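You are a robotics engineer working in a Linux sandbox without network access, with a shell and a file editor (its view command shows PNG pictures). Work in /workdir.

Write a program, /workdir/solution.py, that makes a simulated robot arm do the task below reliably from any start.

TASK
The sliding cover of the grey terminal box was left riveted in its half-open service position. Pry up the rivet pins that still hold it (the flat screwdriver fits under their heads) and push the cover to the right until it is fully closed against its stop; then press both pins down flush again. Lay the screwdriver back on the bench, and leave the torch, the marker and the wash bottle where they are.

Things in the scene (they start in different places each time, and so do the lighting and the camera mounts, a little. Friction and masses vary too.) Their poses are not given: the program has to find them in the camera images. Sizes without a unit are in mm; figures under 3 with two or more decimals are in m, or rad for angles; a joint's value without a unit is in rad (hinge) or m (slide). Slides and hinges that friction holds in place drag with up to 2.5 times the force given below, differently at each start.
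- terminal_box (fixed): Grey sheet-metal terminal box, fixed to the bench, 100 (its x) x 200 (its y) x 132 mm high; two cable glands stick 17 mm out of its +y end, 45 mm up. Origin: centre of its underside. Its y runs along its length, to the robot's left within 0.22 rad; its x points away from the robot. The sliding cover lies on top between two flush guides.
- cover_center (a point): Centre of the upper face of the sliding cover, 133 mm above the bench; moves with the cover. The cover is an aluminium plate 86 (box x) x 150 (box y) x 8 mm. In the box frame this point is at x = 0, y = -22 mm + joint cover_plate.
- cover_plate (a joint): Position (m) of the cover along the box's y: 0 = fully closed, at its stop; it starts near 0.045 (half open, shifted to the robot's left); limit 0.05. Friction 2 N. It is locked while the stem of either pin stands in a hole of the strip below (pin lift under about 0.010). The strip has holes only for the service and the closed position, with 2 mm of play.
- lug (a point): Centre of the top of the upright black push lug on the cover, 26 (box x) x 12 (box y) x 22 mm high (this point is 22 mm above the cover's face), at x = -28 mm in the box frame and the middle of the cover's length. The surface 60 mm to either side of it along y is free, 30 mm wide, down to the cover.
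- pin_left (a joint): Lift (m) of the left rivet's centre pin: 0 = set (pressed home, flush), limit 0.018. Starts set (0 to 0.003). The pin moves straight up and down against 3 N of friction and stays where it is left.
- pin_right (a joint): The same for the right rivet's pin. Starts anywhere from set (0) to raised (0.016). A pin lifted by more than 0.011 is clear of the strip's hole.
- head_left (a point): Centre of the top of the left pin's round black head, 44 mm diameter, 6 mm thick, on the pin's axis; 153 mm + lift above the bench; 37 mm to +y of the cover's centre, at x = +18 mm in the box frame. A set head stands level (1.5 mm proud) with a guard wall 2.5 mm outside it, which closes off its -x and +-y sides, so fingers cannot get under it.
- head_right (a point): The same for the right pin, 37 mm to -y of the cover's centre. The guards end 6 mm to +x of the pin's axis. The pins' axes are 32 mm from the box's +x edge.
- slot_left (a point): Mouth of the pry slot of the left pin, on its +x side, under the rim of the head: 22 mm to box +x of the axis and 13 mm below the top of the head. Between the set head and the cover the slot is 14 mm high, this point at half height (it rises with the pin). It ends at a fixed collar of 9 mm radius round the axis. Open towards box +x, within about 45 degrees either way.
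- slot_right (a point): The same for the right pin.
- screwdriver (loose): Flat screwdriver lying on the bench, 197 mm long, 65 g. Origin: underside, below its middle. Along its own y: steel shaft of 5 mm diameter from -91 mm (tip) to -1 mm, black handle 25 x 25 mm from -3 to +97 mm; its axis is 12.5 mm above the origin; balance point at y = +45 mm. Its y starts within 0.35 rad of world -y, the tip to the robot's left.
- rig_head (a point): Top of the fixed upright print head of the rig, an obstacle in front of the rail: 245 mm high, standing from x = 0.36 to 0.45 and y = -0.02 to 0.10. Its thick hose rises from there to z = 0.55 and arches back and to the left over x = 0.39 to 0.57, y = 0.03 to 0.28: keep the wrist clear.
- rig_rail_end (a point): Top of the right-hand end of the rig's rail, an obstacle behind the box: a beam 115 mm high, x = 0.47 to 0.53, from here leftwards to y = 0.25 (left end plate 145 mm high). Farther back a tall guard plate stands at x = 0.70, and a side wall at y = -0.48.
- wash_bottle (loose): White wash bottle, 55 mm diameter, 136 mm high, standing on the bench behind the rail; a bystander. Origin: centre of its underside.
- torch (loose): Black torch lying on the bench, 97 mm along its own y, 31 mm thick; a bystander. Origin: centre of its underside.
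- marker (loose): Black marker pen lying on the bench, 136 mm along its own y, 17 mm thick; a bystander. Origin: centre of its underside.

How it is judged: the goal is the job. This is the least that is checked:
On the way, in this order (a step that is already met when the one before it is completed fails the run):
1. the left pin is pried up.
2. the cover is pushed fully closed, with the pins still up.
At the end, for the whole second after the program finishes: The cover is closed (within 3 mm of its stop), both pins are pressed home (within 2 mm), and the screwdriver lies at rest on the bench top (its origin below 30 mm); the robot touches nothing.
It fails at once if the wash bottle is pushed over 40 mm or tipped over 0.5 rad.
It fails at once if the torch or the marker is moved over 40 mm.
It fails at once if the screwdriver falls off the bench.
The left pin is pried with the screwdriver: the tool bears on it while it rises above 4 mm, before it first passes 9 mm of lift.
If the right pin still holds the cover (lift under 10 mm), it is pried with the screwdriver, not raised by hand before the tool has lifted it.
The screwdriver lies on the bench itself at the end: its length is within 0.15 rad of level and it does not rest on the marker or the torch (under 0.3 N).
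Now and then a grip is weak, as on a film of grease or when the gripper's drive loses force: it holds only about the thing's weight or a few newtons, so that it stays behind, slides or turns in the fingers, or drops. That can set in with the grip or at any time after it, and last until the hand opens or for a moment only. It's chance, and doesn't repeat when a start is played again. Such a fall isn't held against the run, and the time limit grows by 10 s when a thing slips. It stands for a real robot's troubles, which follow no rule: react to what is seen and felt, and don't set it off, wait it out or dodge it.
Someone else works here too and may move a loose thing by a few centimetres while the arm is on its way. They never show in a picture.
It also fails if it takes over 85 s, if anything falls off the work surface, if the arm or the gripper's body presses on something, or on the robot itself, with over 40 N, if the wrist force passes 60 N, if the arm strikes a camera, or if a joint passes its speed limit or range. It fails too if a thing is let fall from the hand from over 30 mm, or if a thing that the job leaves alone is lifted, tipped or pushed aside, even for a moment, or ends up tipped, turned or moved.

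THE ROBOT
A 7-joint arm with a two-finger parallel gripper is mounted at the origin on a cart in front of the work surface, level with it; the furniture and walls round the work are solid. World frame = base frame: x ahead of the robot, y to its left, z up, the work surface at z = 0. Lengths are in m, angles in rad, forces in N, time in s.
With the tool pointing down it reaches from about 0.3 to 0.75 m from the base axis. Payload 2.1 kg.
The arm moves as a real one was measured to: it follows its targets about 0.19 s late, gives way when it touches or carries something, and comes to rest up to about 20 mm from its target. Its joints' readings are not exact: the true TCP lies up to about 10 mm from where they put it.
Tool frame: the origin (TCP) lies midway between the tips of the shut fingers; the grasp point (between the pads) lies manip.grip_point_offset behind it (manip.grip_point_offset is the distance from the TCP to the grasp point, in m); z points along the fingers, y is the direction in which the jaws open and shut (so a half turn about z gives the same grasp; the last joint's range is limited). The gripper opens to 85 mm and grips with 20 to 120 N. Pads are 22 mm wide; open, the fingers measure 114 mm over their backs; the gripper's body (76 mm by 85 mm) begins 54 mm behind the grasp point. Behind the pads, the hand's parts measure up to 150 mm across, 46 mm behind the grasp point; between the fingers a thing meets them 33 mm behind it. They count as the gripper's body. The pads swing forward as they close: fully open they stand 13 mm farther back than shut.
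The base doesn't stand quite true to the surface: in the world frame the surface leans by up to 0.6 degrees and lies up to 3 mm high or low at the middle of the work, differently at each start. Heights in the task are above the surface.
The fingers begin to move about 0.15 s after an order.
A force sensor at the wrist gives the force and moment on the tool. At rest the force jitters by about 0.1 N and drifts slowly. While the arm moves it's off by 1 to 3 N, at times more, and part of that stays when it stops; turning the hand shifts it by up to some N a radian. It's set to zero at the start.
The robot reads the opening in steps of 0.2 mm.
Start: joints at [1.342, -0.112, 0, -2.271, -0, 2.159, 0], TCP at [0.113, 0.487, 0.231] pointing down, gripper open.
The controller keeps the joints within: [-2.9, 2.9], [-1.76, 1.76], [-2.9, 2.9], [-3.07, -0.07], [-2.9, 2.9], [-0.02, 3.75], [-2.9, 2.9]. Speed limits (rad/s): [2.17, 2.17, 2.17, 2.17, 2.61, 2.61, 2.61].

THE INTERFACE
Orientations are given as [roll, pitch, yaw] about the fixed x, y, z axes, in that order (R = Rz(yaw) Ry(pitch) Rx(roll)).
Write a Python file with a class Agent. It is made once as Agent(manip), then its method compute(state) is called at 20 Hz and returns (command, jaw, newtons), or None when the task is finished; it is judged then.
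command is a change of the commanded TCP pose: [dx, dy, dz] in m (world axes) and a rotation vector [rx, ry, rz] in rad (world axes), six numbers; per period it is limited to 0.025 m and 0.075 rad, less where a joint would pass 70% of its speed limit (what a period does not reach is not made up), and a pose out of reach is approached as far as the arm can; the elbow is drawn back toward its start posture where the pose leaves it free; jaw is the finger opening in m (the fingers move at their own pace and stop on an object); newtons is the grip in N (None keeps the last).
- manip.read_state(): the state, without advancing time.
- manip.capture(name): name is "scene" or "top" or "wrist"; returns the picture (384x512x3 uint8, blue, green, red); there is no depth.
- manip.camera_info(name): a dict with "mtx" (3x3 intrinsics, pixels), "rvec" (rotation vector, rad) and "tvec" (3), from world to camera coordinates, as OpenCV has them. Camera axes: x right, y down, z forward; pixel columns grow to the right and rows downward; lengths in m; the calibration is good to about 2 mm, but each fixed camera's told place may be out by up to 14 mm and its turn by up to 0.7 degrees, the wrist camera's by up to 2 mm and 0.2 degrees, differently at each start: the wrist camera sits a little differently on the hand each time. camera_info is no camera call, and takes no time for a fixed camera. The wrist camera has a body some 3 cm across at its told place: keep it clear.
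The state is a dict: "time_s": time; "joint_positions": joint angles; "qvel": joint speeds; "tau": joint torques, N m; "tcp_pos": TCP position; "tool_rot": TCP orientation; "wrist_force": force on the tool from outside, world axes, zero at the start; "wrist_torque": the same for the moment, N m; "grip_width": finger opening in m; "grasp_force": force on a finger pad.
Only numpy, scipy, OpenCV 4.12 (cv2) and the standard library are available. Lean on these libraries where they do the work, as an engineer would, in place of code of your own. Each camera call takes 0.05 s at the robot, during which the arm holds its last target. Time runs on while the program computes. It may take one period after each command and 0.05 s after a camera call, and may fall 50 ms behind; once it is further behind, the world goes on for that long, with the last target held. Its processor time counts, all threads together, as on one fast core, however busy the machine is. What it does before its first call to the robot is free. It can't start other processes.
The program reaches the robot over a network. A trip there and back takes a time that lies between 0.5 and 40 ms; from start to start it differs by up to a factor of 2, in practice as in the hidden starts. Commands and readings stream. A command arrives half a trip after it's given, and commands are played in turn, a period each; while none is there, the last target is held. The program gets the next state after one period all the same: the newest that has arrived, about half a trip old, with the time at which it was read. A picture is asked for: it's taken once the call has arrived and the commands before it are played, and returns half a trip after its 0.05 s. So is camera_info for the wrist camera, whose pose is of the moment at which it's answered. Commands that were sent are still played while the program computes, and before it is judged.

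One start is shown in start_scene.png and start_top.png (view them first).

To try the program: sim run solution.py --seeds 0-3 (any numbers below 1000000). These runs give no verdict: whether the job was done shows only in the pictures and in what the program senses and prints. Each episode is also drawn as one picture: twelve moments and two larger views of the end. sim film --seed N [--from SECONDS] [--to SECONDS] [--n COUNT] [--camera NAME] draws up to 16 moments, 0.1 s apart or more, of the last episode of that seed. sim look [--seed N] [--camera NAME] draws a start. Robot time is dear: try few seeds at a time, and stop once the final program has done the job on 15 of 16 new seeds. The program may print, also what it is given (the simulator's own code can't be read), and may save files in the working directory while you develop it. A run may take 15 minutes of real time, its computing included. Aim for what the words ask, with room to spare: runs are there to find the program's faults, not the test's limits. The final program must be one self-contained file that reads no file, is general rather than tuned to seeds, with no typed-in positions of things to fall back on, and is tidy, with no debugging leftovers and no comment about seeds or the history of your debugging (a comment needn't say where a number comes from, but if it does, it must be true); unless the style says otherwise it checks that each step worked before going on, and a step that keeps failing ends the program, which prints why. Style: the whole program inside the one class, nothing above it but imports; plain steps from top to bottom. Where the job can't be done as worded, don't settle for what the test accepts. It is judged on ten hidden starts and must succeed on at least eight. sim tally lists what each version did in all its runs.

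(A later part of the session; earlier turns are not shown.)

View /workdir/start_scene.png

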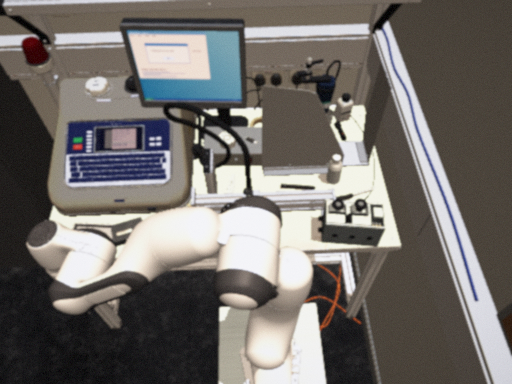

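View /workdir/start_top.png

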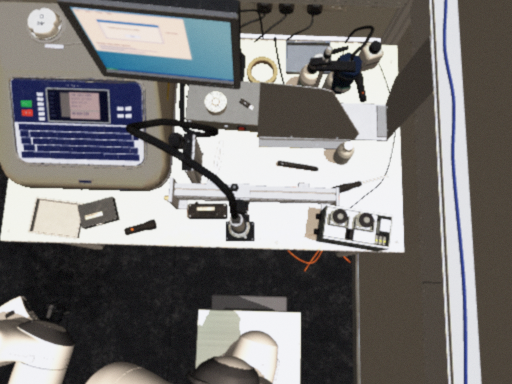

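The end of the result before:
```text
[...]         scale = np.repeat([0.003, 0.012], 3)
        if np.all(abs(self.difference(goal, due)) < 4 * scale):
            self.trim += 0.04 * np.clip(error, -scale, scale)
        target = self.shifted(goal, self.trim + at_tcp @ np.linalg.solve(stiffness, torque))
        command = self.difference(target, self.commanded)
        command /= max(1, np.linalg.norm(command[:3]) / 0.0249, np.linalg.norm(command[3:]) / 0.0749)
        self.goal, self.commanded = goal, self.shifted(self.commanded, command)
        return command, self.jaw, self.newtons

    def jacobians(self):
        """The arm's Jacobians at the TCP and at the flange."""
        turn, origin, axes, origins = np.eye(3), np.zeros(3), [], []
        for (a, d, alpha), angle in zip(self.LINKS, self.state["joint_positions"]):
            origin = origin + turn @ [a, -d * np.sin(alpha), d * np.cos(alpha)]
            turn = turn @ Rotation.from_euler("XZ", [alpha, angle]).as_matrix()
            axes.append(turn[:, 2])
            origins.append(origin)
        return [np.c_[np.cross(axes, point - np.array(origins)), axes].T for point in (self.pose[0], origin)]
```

```bash
cd /workdir && cat solution.py && sim tally
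```

```text
import cv2
import numpy as np
from scipy.ndimage import gaussian_filter1d, map_coordinates
from scipy.optimize import least_squares
from scipy.spatial.transform import Rotation


class Agent:
    """Pries up the rivet pins, closes the cover and sets the pins again.

    The steps are generators that yield one command per period. A pose is a pair
    (position, Rotation); lengths are in m. The wrist camera sits on the hand's -x side,
    and the screwdriver is held with its tip on that side.
    """

    PERIOD = 0.05
    UP = np.array([0.0, 0.0, 1.0])
    LEFT, RIGHT = 0, 1

    HEAD_RADIUS, HEAD_THICKNESS, BUTTON_RADIUS = 0.022, 0.006, 0.0085
    HEAD_TOP, PIN_SPACING, PIN_TRAVEL, COVER_TRAVEL = 0.153, 0.074, 0.018, 0.045
    BOTTLE_RADIUS, BOTTLE_TOP, CAP_RADIUS = 0.0275, 0.136, 0.0145
    AXIS_HEIGHT, SHAFT_RADIUS, SHAFT_LENGTH = 0.0125, 0.0025, 0.087
    # The handle's outline: distance behind its front end, and half width there.
    HANDLE = np.array([[0, 6], [5, 9.2], [12, 9.2], [21, 8.5], [50, 12.5], [92, 12.5], [99, 10], [102, 5]]) / 1000

    # Fixed obstacles, as (lowest corner, highest corner).
    RIG = [((0.47, -0.25, -1), (0.535, 0.25, 0.12)),     # rail
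           ((0.36, -0.02, -1), (0.45, 0.10, 0.245)),     # print head
           ((0.39, 0.03, 0.245), (0.57, 0.28, 0.55)),    # hose
           ((0.70, -1, -1), (1, 1, 1)),                  # guard plate
           ((-1, -1, -1), (1, -0.48, 1)),                # side wall
           ((-1, -1, 0.32), (1, -0.455, 1))]             # the beam along its top
    BENCH = ((0.35, -0.48), (0.70, 0.05))                # the part of the bench that is searched
    VIEWPOINTS = [(0.515, -0.32, 0.31), (0.58, -0.24, 0.31), (0.45, -0.33, 0.30)]
    LOOK_HEIGHT, CARRY_HEIGHT = 0.175, 0.235
    GRASP_OPENING = 0.044
    TOUCH_FLEX = 0.0025    # how far the tip gives way before a touch is felt

    # The arm's links (a, d, alpha), and its servo as fitted to recorded motion.
    LINKS = [(0, 0.333, 0), (0, 0, -np.pi / 2), (0, 0.316, np.pi / 2), (0.0825, 0, np.pi / 2),
             (-0.0825, 0.384, -np.pi / 2), (0, 0, np.pi / 2), (0.088, 0.107, np.pi / 2)]
    JOINT_STIFFNESS = np.diag([40, 30, 50, 25, 35, 25, 10])
    FLANGE_STIFFNESS = np.diag([400, 400, 400, 15, 15, 15])
    JOINT_FRICTION = np.array([0.78, 1.05, 0.72, 1.0, 0.7, 0.85, 0.45])
    JOINT_LOAD = np.array([-0.14, 0, -0.07, -0.39, -0.09, -0.1, 0])
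    LAG = 5

    class Failure(Exception):
        """The job cannot go on."""

    class Retry(Exception):
        """A step with the screwdriver did not work; a new grip may mend it."""

    def __init__(self, manip):
        self.manip = manip
        self.steps = None
        self.jaw, self.newtons = 0.085, 40
        self.forces = []
        self.hand = self.hand_points()
        self.bench = 0.0
        self.heads = self.bottle = self.handle = None
        self.pins_touched = False
        self.holding = False

    def compute(self, state):
        self.state = state
        self.pose = np.array(state["tcp_pos"]), Rotation.from_euler("xyz", state["tool_rot"])
        self.forces = self.forces[-4:] + [np.array(state["wrist_force"])]
        if self.steps is None:
            self.goal = self.commanded = self.pose
            self.past_goals = [self.pose] * self.LAG
            self.trim = np.zeros(6)
            self.steps = self.job()
        try:
            return next(self.steps, None)
        except self.Failure as failure:
            self.say(f"stopped: {failure}")
            return None

    def say(self, text):
        print(f"{self.state['time_s']:5.1f} s  {text}")

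    # ------------------------------------------------------------------ the job

    def job(self):
        yield from self.go_to_bench()
        yield from self.survey()
        yield from self.raise_pins()
        yield from self.close_cover()
        yield from self.set_pins()
        self.say("done: cover closed, pins set, screwdriver on the bench")

    def go_to_bench(self):
        """Swings round close to the base, inside the print head and its hose."""
        yield from self.move((0.29, 0.12, 0.39), self.down(0.7), speed=0.3)
        yield from self.move((0.30, -0.12, 0.39), self.down(0.2), speed=0.3)

    def survey(self):
        """Finds the pin heads, the bottle and the screwdriver."""
        for viewpoint in self.VIEWPOINTS:
            yield from self.move(viewpoint, self.down(0), settle=0.5)
            view = self.look()
            if self.heads is None:
                self.locate_box(view)
            if self.bottle is None:
                self.bottle = self.find_bottle(view)
            if self.handle is None:
                self.handle = self.find_handle(view)
            if all(thing is not None for thing in (self.heads, self.bottle, self.handle)):
                return
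        raise self.Failure("the pins, the bottle and the screwdriver were not all seen")

    def raise_pins(self):
        """Fetches the screwdriver, pries the pins up and puts it back; after a slip, all over again."""
        for _ in range(4):
            yield from self.pick_up_screwdriver()
            try:
                yield from self.lift_screwdriver()
                yield from self.pry_pins()
                raised = True
            except self.Retry as trouble:
                self.say(f"{trouble}; taking a new grip")
                raised = False
            yield from self.lay_down_screwdriver()
            if raised:
                return
        raise self.Failure("the pins could not be pried up")

    def pick_up_screwdriver(self):
        for _ in range(5):
            try:
                position = yield from self.approach_handle()
                yield from self.grip_handle(position)
                return
            except self.Retry as trouble:
                self.say(f"{trouble}; looking again")
                self.jaw = self.GRASP_OPENING
                yield from self.wait(0.4)
                yield from self.rise_to(self.LOOK_HEIGHT)
        raise self.Failure("the screwdriver could not be picked up")

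    def approach_handle(self):
        """Comes down over the handle and returns where to grip it. It may be moved meanwhile."""
        if self.handle is None:
            yield from self.search_for_handle()
        self.jaw, self.newtons = self.GRASP_OPENING, 120
        position, rotation, _ = self.plan_grasp()
        yield from self.move(self.at_height(position, self.LOOK_HEIGHT), rotation, settle=0.3)

        view = self.look()
        bottle = self.find_bottle(view)
        if bottle is not None and np.linalg.norm(bottle - self.bottle) < 0.06:
            self.bottle = bottle
        self.handle = self.find_handle(view, near=self.handle)
        if self.handle is None:
            raise self.Retry("the screwdriver is not where it was")
        position, rotation, room = self.plan_grasp()
        if room < -0.012:
            raise self.Failure("there is no room for the hand at the screwdriver")
        yield from self.move(self.at_height(position, 0.16), rotation)
        yield from self.descend(self.at_height(position, 0.065), limit=8)
        yield from self.wait(0.3)

        handle = self.find_handle(self.look(), near=self.handle)
        if handle is None:
            raise self.Retry("the handle is not between the fingers")
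        shift, self.handle = handle - self.handle, handle
        if np.linalg.norm(shift[:2]) > 0.008 or abs(shift[2]) > 0.1:
            raise self.Retry("the screwdriver has been moved")
        return position + np.r_[shift[:2], 0]

    def grip_handle(self, position):
        """Feels for the bench, closes just above it, and notes how the screwdriver lies in the hand."""
        yield from self.descend(self.at_height(position, 0.018), limit=8)
        touched = yield from self.feel(-self.UP, 0.032, 4)
        floor = self.pose[0][2] - self.fingertip_drop(self.pose[1])
        if not touched or floor > self.bench + 0.012:
            raise self.Retry("the fingers did not come down beside the handle")
        yield from self.move(np.r_[position[:2], self.pose[0][2] + 0.0055], settle=0.25)
        self.jaw = 0.0
        yield from self.wait(0.7)
        self.check_grip()

        position, rotation = self.resting_pose = self.pose
        across = rotation.apply([0, 1, 0])
        self.turn_in_hand = self.down(np.arctan2(across[0], -across[1])).inv() * rotation
        self.grip_in_hand = np.array([0, 0, position[2] - floor - self.AXIS_HEIGHT])
        self.stick_out = self.find_handle_end(self.look(), 0.005, 0.075)
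        if self.stick_out is None:
            raise self.Retry("the handle is not gripped where intended")
        self.tip_in_hand = self.grip_in_hand + self.turn_in_hand.inv().apply([-self.stick_out - self.SHAFT_LENGTH, 0, 0])
        self.holding = True

    def check_grip(self):
        if not 0.015 < self.state["grip_width"] < 0.030:
            raise self.Retry("the fingers are not on the handle")
        if self.state["grasp_force"] < 0.4 * self.newtons:
            raise self.Retry("the grip is weak")

    def lift_screwdriver(self):
        """Lifts a little and makes sure that the screwdriver came along as it lay, then lifts it clear."""
        yield from self.rise_to(0.05)
        yield from self.wait(0.25)
        self.check_grip()
        if self.find_handle_end(self.look(), self.stick_out - 0.005, self.stick_out + 0.005) is None:
            raise self.Retry("the screwdriver has shifted in the fingers")
        yield from self.rise_to(self.CARRY_HEIGHT)
        self.check_grip()

    def search_for_handle(self):
        self.jaw = 0.085
        yield from self.rise_to(self.CARRY_HEIGHT)
        for viewpoint in self.VIEWPOINTS:
            yield from self.move(viewpoint, self.down(0), settle=0.4)
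            self.handle = self.find_handle(self.look())
            if self.handle is not None:
                return
        raise self.Failure("the screwdriver is not to be seen lying on the bench")

    def pry_pins(self):
        """Pries up the left pin, and the right one unless it is well clear already."""
        lifts = yield from self.measure_lifts()
        low_pins = [pin for pin in (self.LEFT, self.RIGHT) if lifts[pin] < 0.015]
        if not low_pins:
            return
        self.pins_touched = True
        yield from self.touch_head(low_pins[0])
        for pin in low_pins:
            if not (yield from self.pry(pin)):
                self.say("the tip missed the slot; feeling for the head again")
                yield from self.touch_head(pin)
                if not (yield from self.pry(pin)):
                    raise self.Retry("the tip does not enter the slot")
        yield from self.rise_to(self.CARRY_HEIGHT - 0.02)
        lifts = yield from self.measure_lifts()
        if min(lifts) < 0.0135:
            raise self.Retry("a pin is still too low")

    def tip(self):
        return self.pose[0] + self.pose[1].apply(self.tip_in_hand)

    def move_tip(self, pin, out, height, **options):
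        """Puts the tip `out` from a pin's axis, pointing at it, with the handle a little raised."""
        rotation = self.down(self.pry_yaw, self.pry_pitch) * self.turn_in_hand
        point = np.r_[self.heads[pin, :2], height] + out * self.heading(self.pry_yaw)
        yield from self.move(point - rotation.apply(self.tip_in_hand), rotation, **options)

    def touch_head(self, pin):
        """Taps a head with the tip, to learn by how much the tip's height reads too high."""
        self.check_grip()
        contact = self.heads[pin, 2] + self.SHAFT_RADIUS
        self.pry_pitch = -0.12
        if self.tip()[2] < contact + 0.015:
            yield from self.move_tip(pin, 0.036, contact + 0.015)
        yield from self.move_tip(pin, 0.012, contact + 0.025)
        yield from self.move_tip(pin, 0.012, contact + 0.007, settle=0.3)
        touched = yield from self.feel(-self.UP, 0.033, 1.8, speed=0.018)
        self.tip_error = self.tip()[2] + self.TOUCH_FLEX - contact
        if not touched or not -0.021 < self.tip_error < 0.010:
            raise self.Retry("the screwdriver has turned in the fingers")
        # A tip that sits high means a handle that hangs low: tilt the hand to make up for it.
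        self.pry_pitch += min(0.0, self.tip_error + 0.005) / np.linalg.norm(self.tip_in_hand)
        yield from self.move_tip(pin, 0.016, contact + self.tip_error + 0.004)
        yield from self.move_tip(pin, 0.034, contact + self.tip_error + 0.004)

    def pry(self, pin):
        """Slides the tip under a head and lifts the pin to its stop; returns whether the tip went in."""
        self.check_grip()
        inwards = -self.heading(self.pry_yaw)
        cover, underside = self.set_height - 0.020, self.heads[pin, 2] - self.HEAD_THICKNESS
        height = (cover + underside) / 2 + 0.001 + self.tip_error
        highest = self.set_height + self.PIN_TRAVEL - self.HEAD_THICKNESS - self.SHAFT_RADIUS + self.tip_error + 0.007

        yield from self.move_tip(pin, 0.034, height, speed=0.08, settle=0.3)
        yield from self.feel(inwards, 0.023, 3.5, speed=0.04)
        entered = self.HEAD_RADIUS + (self.tip() - self.heads[pin]) @ inwards > 0.005
        if entered:
            yield from self.feel(self.UP, highest - height + 0.02, 10, speed=0.03, until=lambda: self.tip()[2] > highest)
            height = self.tip()[2] - 0.012
            yield from self.move_tip(pin, 0.013, height, settle=0.1)
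            self.tip_error += 0.001    # the load bends the tip down a little in the grip
        yield from self.move_tip(pin, 0.036, height, speed=0.08)
        return entered

    def lay_down_screwdriver(self):
        """Returns the screwdriver to where it was picked up, and sees that it lies on the bench."""
        position, rotation = self.resting_pose
        try:
            if self.holding and np.linalg.norm(self.difference(self.goal, self.resting_pose)[[0, 1, 5]]) > 0.04:
                yield from self.rise_to(self.CARRY_HEIGHT)
                yield from self.move(self.at_height(position, self.CARRY_HEIGHT), rotation)
            if self.holding:
                yield from self.descend(position + 0.012 * self.UP, limit=10)
                yield from self.wait(0.25)
        except self.Retry as trouble:
            self.say(trouble)
        if self.holding:
            # In a light grip, a screwdriver that has turned is levelled by the bench.
            self.holding, self.newtons = False, 20
            if self.pose[0][2] > position[2] + 0.018:
                yield from self.wait(0.2)
                yield from self.feel(-self.UP, self.pose[0][2] - position[2], 20, speed=0.05)
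            yield from self.feel(-self.UP, 0.025, 6)
        self.jaw = self.GRASP_OPENING
        yield from self.wait(0.5)
        yield from self.rise_to(self.LOOK_HEIGHT)
        self.handle = self.find_handle(self.look(), near=self.handle)
        if self.handle is None:
            yield from self.search_for_handle()

    def close_cover(self):
< truncated lines 313-451 >
...,
                                   flags=cv2.WARP_INVERSE_MAP | cv2.INTER_LINEAR, borderMode=cv2.BORDER_REPLICATE)
        gradient = np.array(np.gradient(cv2.GaussianBlur(np.log(plan + 10), (0, 0), 0.7)))
        return gradient / np.sqrt((gradient ** 2).sum(axis=0) + 0.05 ** 2)

    @staticmethod
    def match(edges, step, points, normals):
        """For each place in an edge map, how well an outline fits there, up to 1."""
        cells = np.round(points / step).astype(int)
        half = abs(cells).max(axis=0)
        score = 0
        for axis in (0, 1):
            kernel = np.zeros(2 * half + 1, np.float32)
            np.add.at(kernel, tuple((cells + half).T), normals[:, axis] / len(points))
            score = score + cv2.filter2D(edges[axis], -1, kernel, borderType=cv2.BORDER_CONSTANT)
        return score

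    @staticmethod
    def peaks(score, low, step, count, apart):
        """The best places in a score map, as (cell, place)."""
        score = score.copy()
        for _ in range(count):
            row, column = map(int, np.unravel_index(score.argmax(), score.shape))
            yield (row, column), np.add(low, (row * step, column * step))
            cv2.circle(score, (column, row), int(apart / step), -1, -1)

    def fit_outline(self, view, outline, guess):
        """Fits outline(parameters) -> (points, normals towards the bright side) to the picture's edges.

        Returns the parameters and the share of the outline that lies on an edge.
        """
        for reach in (7, 4, 3):
            points, normals = outline(guess)
            pixels = self.project(view, points)
            tangents = self.project(view, points + 0.001 * np.cross(self.UP, normals)) - pixels
            across = tangents[:, ::-1] * [1, -1] / np.linalg.norm(tangents, axis=1, keepdims=True)
            across *= np.sign((across * (self.project(view, points + 0.001 * normals) - pixels)).sum(axis=1))[:, None]
            offsets = np.arange(-reach, reach + 0.1, 0.25)
            profiles = self.sample(view, pixels[:, None] + offsets[:, None] * across[:, None])
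            # The ceiling hides the far edge of a shadow that lies against the outline.
            ceiling = 1.8 * (profiles.min(axis=1, keepdims=True) + 10)
            contrast = gaussian_filter1d(np.log(np.minimum(profiles + 10, ceiling)), 2, order=1, mode="nearest")
            near_edge = abs(offsets - offsets[contrast.argmax(axis=1)][:, None]) <= 1.25
            slope = np.maximum(np.gradient(profiles, axis=1), 1e-6) * near_edge
            edges = pixels + across * (slope @ offsets / slope.sum(axis=1))[:, None]
            seen = contrast.max(axis=1) > 0.03

            def misses(parameters):
                return ((self.project(view, outline(parameters)[0]) - edges) * across).sum(axis=1) * seen

            guess = least_squares(misses, guess, loss="cauchy", f_scale=0.5, max_nfev=8).x
        tolerance = np.maximum(1.2, 1.5 * np.linalg.norm(tangents, axis=1))
        return guess, np.mean(seen & (abs(misses(guess)) < tolerance))

    @staticmethod
    def circle(count):
        angles = np.linspace(0, 2 * np.pi, count, endpoint=False)
        return np.c_[np.cos(angles), np.sin(angles), np.zeros(count)]

    def find_heads(self, view):
        """The centres of the left and the right head's top, or None."""
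        ring, step, (low, high) = self.circle(72), 0.002, self.BENCH

        def outline(centre):
            rim = centre + self.HEAD_RADIUS * ring
            rim[((view[2] - rim) * ring).sum(axis=1) > 0, 2] -= self.HEAD_THICKNESS
            return np.r_[rim, centre + self.BUTTON_RADIUS * ring[::2]], np.r_[ring, -ring[::2]]

        points = np.r_[self.HEAD_RADIUS * ring, self.BUTTON_RADIUS * ring[::2]][:, :2]
        height = self.bench + self.HEAD_TOP + 0.007
        score = self.match(self.edge_map(view, low, high, height, step), step, points, np.r_[ring, -ring[::2]])
        heads = []
        for _, place in self.peaks(score, low, step, 4, 0.03):
            centre, share = self.fit_outline(view, outline, np.r_[place, height])
            if share > 0.6:
                for other in heads:
                    scale = self.PIN_SPACING / np.linalg.norm((centre - other)[:2])
                    if abs(scale - 1) < 0.06:
                        pair = np.array(sorted([centre, other], key=lambda head: -head[1]))
                        return view[2] + scale * (pair - view[2])
                heads.append(centre)
        return None

    def find_bottle(self, view):
        """The bottle's place behind the rail, from its white cap, or None."""
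        ring, step, low = self.circle(72), 0.0015, (0.55, self.BENCH[0][1])
        edges = self.edge_map(view, low, self.BENCH[1], self.bench + self.BOTTLE_TOP, step)
        score = self.match(edges, step, self.CAP_RADIUS * ring[:, :2], -ring)
        cell, place = next(self.peaks(score, low, step, 1, 0))
        return place if score[cell] > 0.72 else None

    def handle_outline(self, x, y, yaw):
        corners = np.r_[self.HANDLE * [1, -1], self.HANDLE[::-1], self.HANDLE[:1] * [1, -1]]
        sides = np.diff(corners, axis=0)
        lengths = np.linalg.norm(sides, axis=1)
        ends = np.r_[0, np.cumsum(lengths)]
        stations = np.arange(0.001, ends[-1], 0.002)
        points = np.c_[np.interp(stations, ends, corners[:, 0]), np.interp(stations, ends, corners[:, 1]), 0 * stations]
        normals = np.cross(np.c_[sides / lengths[:, None], 0 * lengths], self.UP)[np.searchsorted(ends, stations) - 1]
        turn = Rotation.from_euler("z", yaw)
        return turn.apply(points) + [x, y, self.bench + self.AXIS_HEIGHT], turn.apply(normals)

    def find_handle(self, view, near=None):
        """The handle's front end and the direction from there to its back end, (x, y, yaw), or None."""
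        step, (low, high), yaws = 0.003, self.BENCH, np.arange(0, np.pi, 0.11)
        if near is not None:
            middle = near[:2] + 0.05 * self.heading(near[2])[:2]
            low, high, yaws = middle - 0.11, middle + 0.11, near[2] + np.arange(-0.55, 0.56, 0.11)
        edges = self.edge_map(view, low, high, self.bench + self.AXIS_HEIGHT, step)
        outlines = [self.handle_outline(*(-0.051 * self.heading(yaw)[:2]), yaw) for yaw in yaws]
        scores = np.array([self.match(edges, step, points[:, :2], normals) for points, normals in outlines])
        guesses = [] if near is None else [near]
        for (row, column), middle in self.peaks(scores.max(axis=0), low, step, 5 if near is None else 2, 0.04):
            along = yaws[scores[:, row, column].argmax()]
            for yaw in (along, along - np.pi) if near is None else (along,):
                guesses.append(np.r_[middle - 0.051 * self.heading(yaw)[:2], yaw])
        # The marker and the rail fit less well than this.
        best, best_share = None, 0.82 if near is None else 0.72
        for guess in guesses:
            handle, share = self.fit_outline(view, lambda place: self.handle_outline(*place), guess)
            if share > 0.85:
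                return handle
            if share > best_share:
                best, best_share = handle, share
        return best

    def find_handle_end(self, view, nearest, farthest):
        """How far the gripped handle sticks out towards the tip, or None if it does not end in that range."""
        distances = np.arange(nearest - 0.002, farthest + 0.002, 0.0005)
        band = np.array([[(-distance, side, 0) for side in (-0.005, -0.004, 0.004, 0.005)] for distance in distances])
        in_hand = self.grip_in_hand + band @ self.turn_in_hand.as_matrix()
        points = self.pose[0] + in_hand @ self.pose[1].as_matrix().T
        brightness = np.log(self.sample(view, self.project(view, points)) + 10).mean(axis=1)
        contrast = gaussian_filter1d(np.minimum(brightness, brightness.min() + 0.9), 2, order=1, mode="nearest")
        return distances[contrast.argmax()] if contrast.max() > 0.04 else None

    # ------------------------------------------------------------------ moving

    @staticmethod
    def down(yaw, pitch=0.0, roll=0.0):
        return Rotation.from_euler("xyz", [np.pi + roll, pitch, yaw])

    @staticmethod
    def heading(yaw):
        return np.array([np.cos(yaw), np.sin(yaw), 0.0])

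    @staticmethod
    def difference(pose, other):
        return np.r_[pose[0] - other[0], (pose[1] * other[1].inv()).as_rotvec()]

    @staticmethod
    def shifted(pose, change):
        return pose[0] + change[:3], Rotation.from_rotvec(change[3:]) * pose[1]

    def at_height(self, position, height):
        return np.r_[position[:2], self.bench + height]

    def force(self):
        return np.median(self.forces[-3:], axis=0)

    def rise_to(self, height):
        if self.goal[0][2] < self.bench + height:
            yield from self.move(self.at_height(self.goal[0], height))

    def descend(self, position, limit):
        """A move among obstacles, which stops if the hand meets one."""
        start = self.force()
        for command in self.move(position, speed=0.15):
            yield command
            if np.linalg.norm(self.force() - start) > limit:
                self.halt()
                raise self.Retry("the hand met something on the way down")

    def move(self, position, rotation=None, speed=0.2, settle=0.0):
        """A smooth straight move at the given mean speed."""
        start = self.goal
        change = self.difference((np.asarray(position), start[1] if rotation is None else rotation), start)
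        distance = np.linalg.norm(change[:3])
        seconds = max(distance / speed, np.linalg.norm(change[3:]) / 0.85, 2.6 * np.sqrt(distance), 0.2)
        for share in np.linspace(0, 1, int(seconds / self.PERIOD) + 1)[1:]:
            yield self.servo(self.off_the_wall(self.shifted(start, change * share ** 2 * (3 - 2 * share))))
        yield from self.wait(settle)

    def off_the_wall(self, pose):
        """The pose, moved left as far as the wrist and the camera need to pass the side wall's top beam."""
        points = pose[0] + pose[1].apply(self.hand)
        limits = np.interp(points[:, 2], (0.25, 0.31), (-0.48, -0.447))
        return pose[0] + [0, max(0.0, (limits - points[:, 1]).max()), 0], pose[1]

    def wait(self, seconds):
        for _ in range(round(seconds / self.PERIOD)):
            yield self.servo(self.goal)

    def feel(self, direction, distance, newtons, speed=0.025, until=lambda: False):
        """Creeps along a direction; returns whether a force of `newtons` stopped it."""
        start, trim, unloaded = self.goal, self.trim.copy(), np.median(self.forces, axis=0)
        stride = speed * self.PERIOD
        for count in range(1, int(distance / stride) + self.LAG + 2):
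            yield self.servo((start[0] + direction * min(count * stride, distance), start[1]))
            resisted = all((unloaded - force) @ direction > newtons for force in self.forces[-2:])
            if resisted or until():
                self.halt(direction)
                self.trim = trim
                return resisted
        return False

    def halt(self, direction=None):
        """Takes the goal back to where the hand is, along the direction of travel if one is given."""
        ahead = self.goal[0] - self.pose[0]
        self.goal = (self.goal[0] - (ahead if direction is None else direction * (ahead @ direction)), self.goal[1])
        self.past_goals = [self.goal] * self.LAG

    def servo(self, goal):
        """One period's command towards the goal, making up for the joints' friction."""
        if self.holding and self.state["grip_width"] < 0.002:
            self.holding = False
            raise self.Retry("the screwdriver has slipped out")
        self.past_goals.append(goal)
        due = self.past_goals.pop(0)
        error = self.difference(due, self.pose)
        at_tcp, at_flange = self.jacobians()
        wanted = np.linalg.pinv(at_tcp) @ (error + 4 * self.difference(goal, self.goal))
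        torque = 0.8 * self.JOINT_FRICTION * np.tanh(wanted / 0.003) + self.JOINT_LOAD
        stiffness = self.JOINT_STIFFNESS + at_flange.T @ self.FLANGE_STIFFNESS @ at_flange
        scale = np.repeat([0.003, 0.012], 3)
        if np.all(abs(self.difference(goal, due)) < 4 * scale):
            self.trim += 0.04 * np.clip(error, -scale, scale)
        target = self.shifted(goal, self.trim + at_tcp @ np.linalg.solve(stiffness, torque))
        command = self.difference(target, self.commanded)
        command /= max(1, np.linalg.norm(command[:3]) / 0.0249, np.linalg.norm(command[3:]) / 0.0749)
        self.goal, self.commanded = goal, self.shifted(self.commanded, command)
        return command, self.jaw, self.newtons

    def jacobians(self):
        """The arm's Jacobians at the TCP and at the flange."""
        turn, origin, axes, origins = np.eye(3), np.zeros(3), [], []
        for (a, d, alpha), angle in zip(self.LINKS, self.state["joint_positions"]):
            origin = origin + turn @ [a, -d * np.sin(alpha), d * np.cos(alpha)]
            turn = turn @ Rotation.from_euler("XZ", [alpha, angle]).as_matrix()
            axes.append(turn[:, 2])
            origins.append(origin)
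        return [np.c_[np.cross(axes, point - np.array(origins)), axes].T for point in (self.pose[0], origin)]
version 1, dev/e0.py: 1 runs, on seeds 0; peak wrist force 0 N, highest fall 0 mm, largest shift of a thing to be left alone 0 mm
version 2, dev/e1.py: 2 runs, on seeds 0-1; peak wrist force 2 N, highest fall 0 mm, largest shift of a thing to be left alone 0 mm
version 3, dev/e2.py: 4 runs, on seeds 20,45,68,87; peak wrist force 3 N, highest fall 0 mm, largest shift of a thing to be left alone 0 mm
version 4, dev/trial.py: 1 runs, on seeds 0; peak wrist force 8 N, highest fall 0 mm, largest shift of a thing to be left alone 0 mm
version 5, dev/trial.py: 2 runs, on seeds 0-1; peak wrist force 22 N, highest fall 0 mm, largest shift of a thing to be left alone 0 mm
version 6, dev/trial.py: 4 runs, on seeds 2-3,15,20; peak wrist force 30 N, highest fall 0 mm, largest shift of a thing to be left alone 0 mm
version 7, dev/trial.py: 6 runs, on seeds 4-7,16,20; peak wrist force 24 N, highest fall 12 mm, largest shift of a thing to be left alone 0 mm
version 8, dev/trial.py: 6 runs, on seeds 7-12; peak wrist force 24 N, highest fall 0 mm, largest shift of a thing to be left alone 0 mm
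version 9, dev/inj_loose.py: 1 runs, on seeds 13; peak wrist force 8 N, highest fall 135 mm, largest shift of a thing to be left alone 0 mm
version 10, dev/inj_drop.py: 1 runs, on seeds 14; peak wrist force 24 N, highest fall 18 mm, largest shift of a thing to be left alone 0 mm
version 11, dev/inj_dropbox.py: 1 runs, on seeds 17; peak wrist force 8 N, highest fall 25 mm, largest shift of a thing to be left alone 107 mm
version 12, dev/inj_loose.py: 1 runs, on seeds 13; peak wrist force 23 N, highest fall 157 mm, largest shift of a thing to be left alone 0 mm
The program as it stands hasn't run.
```

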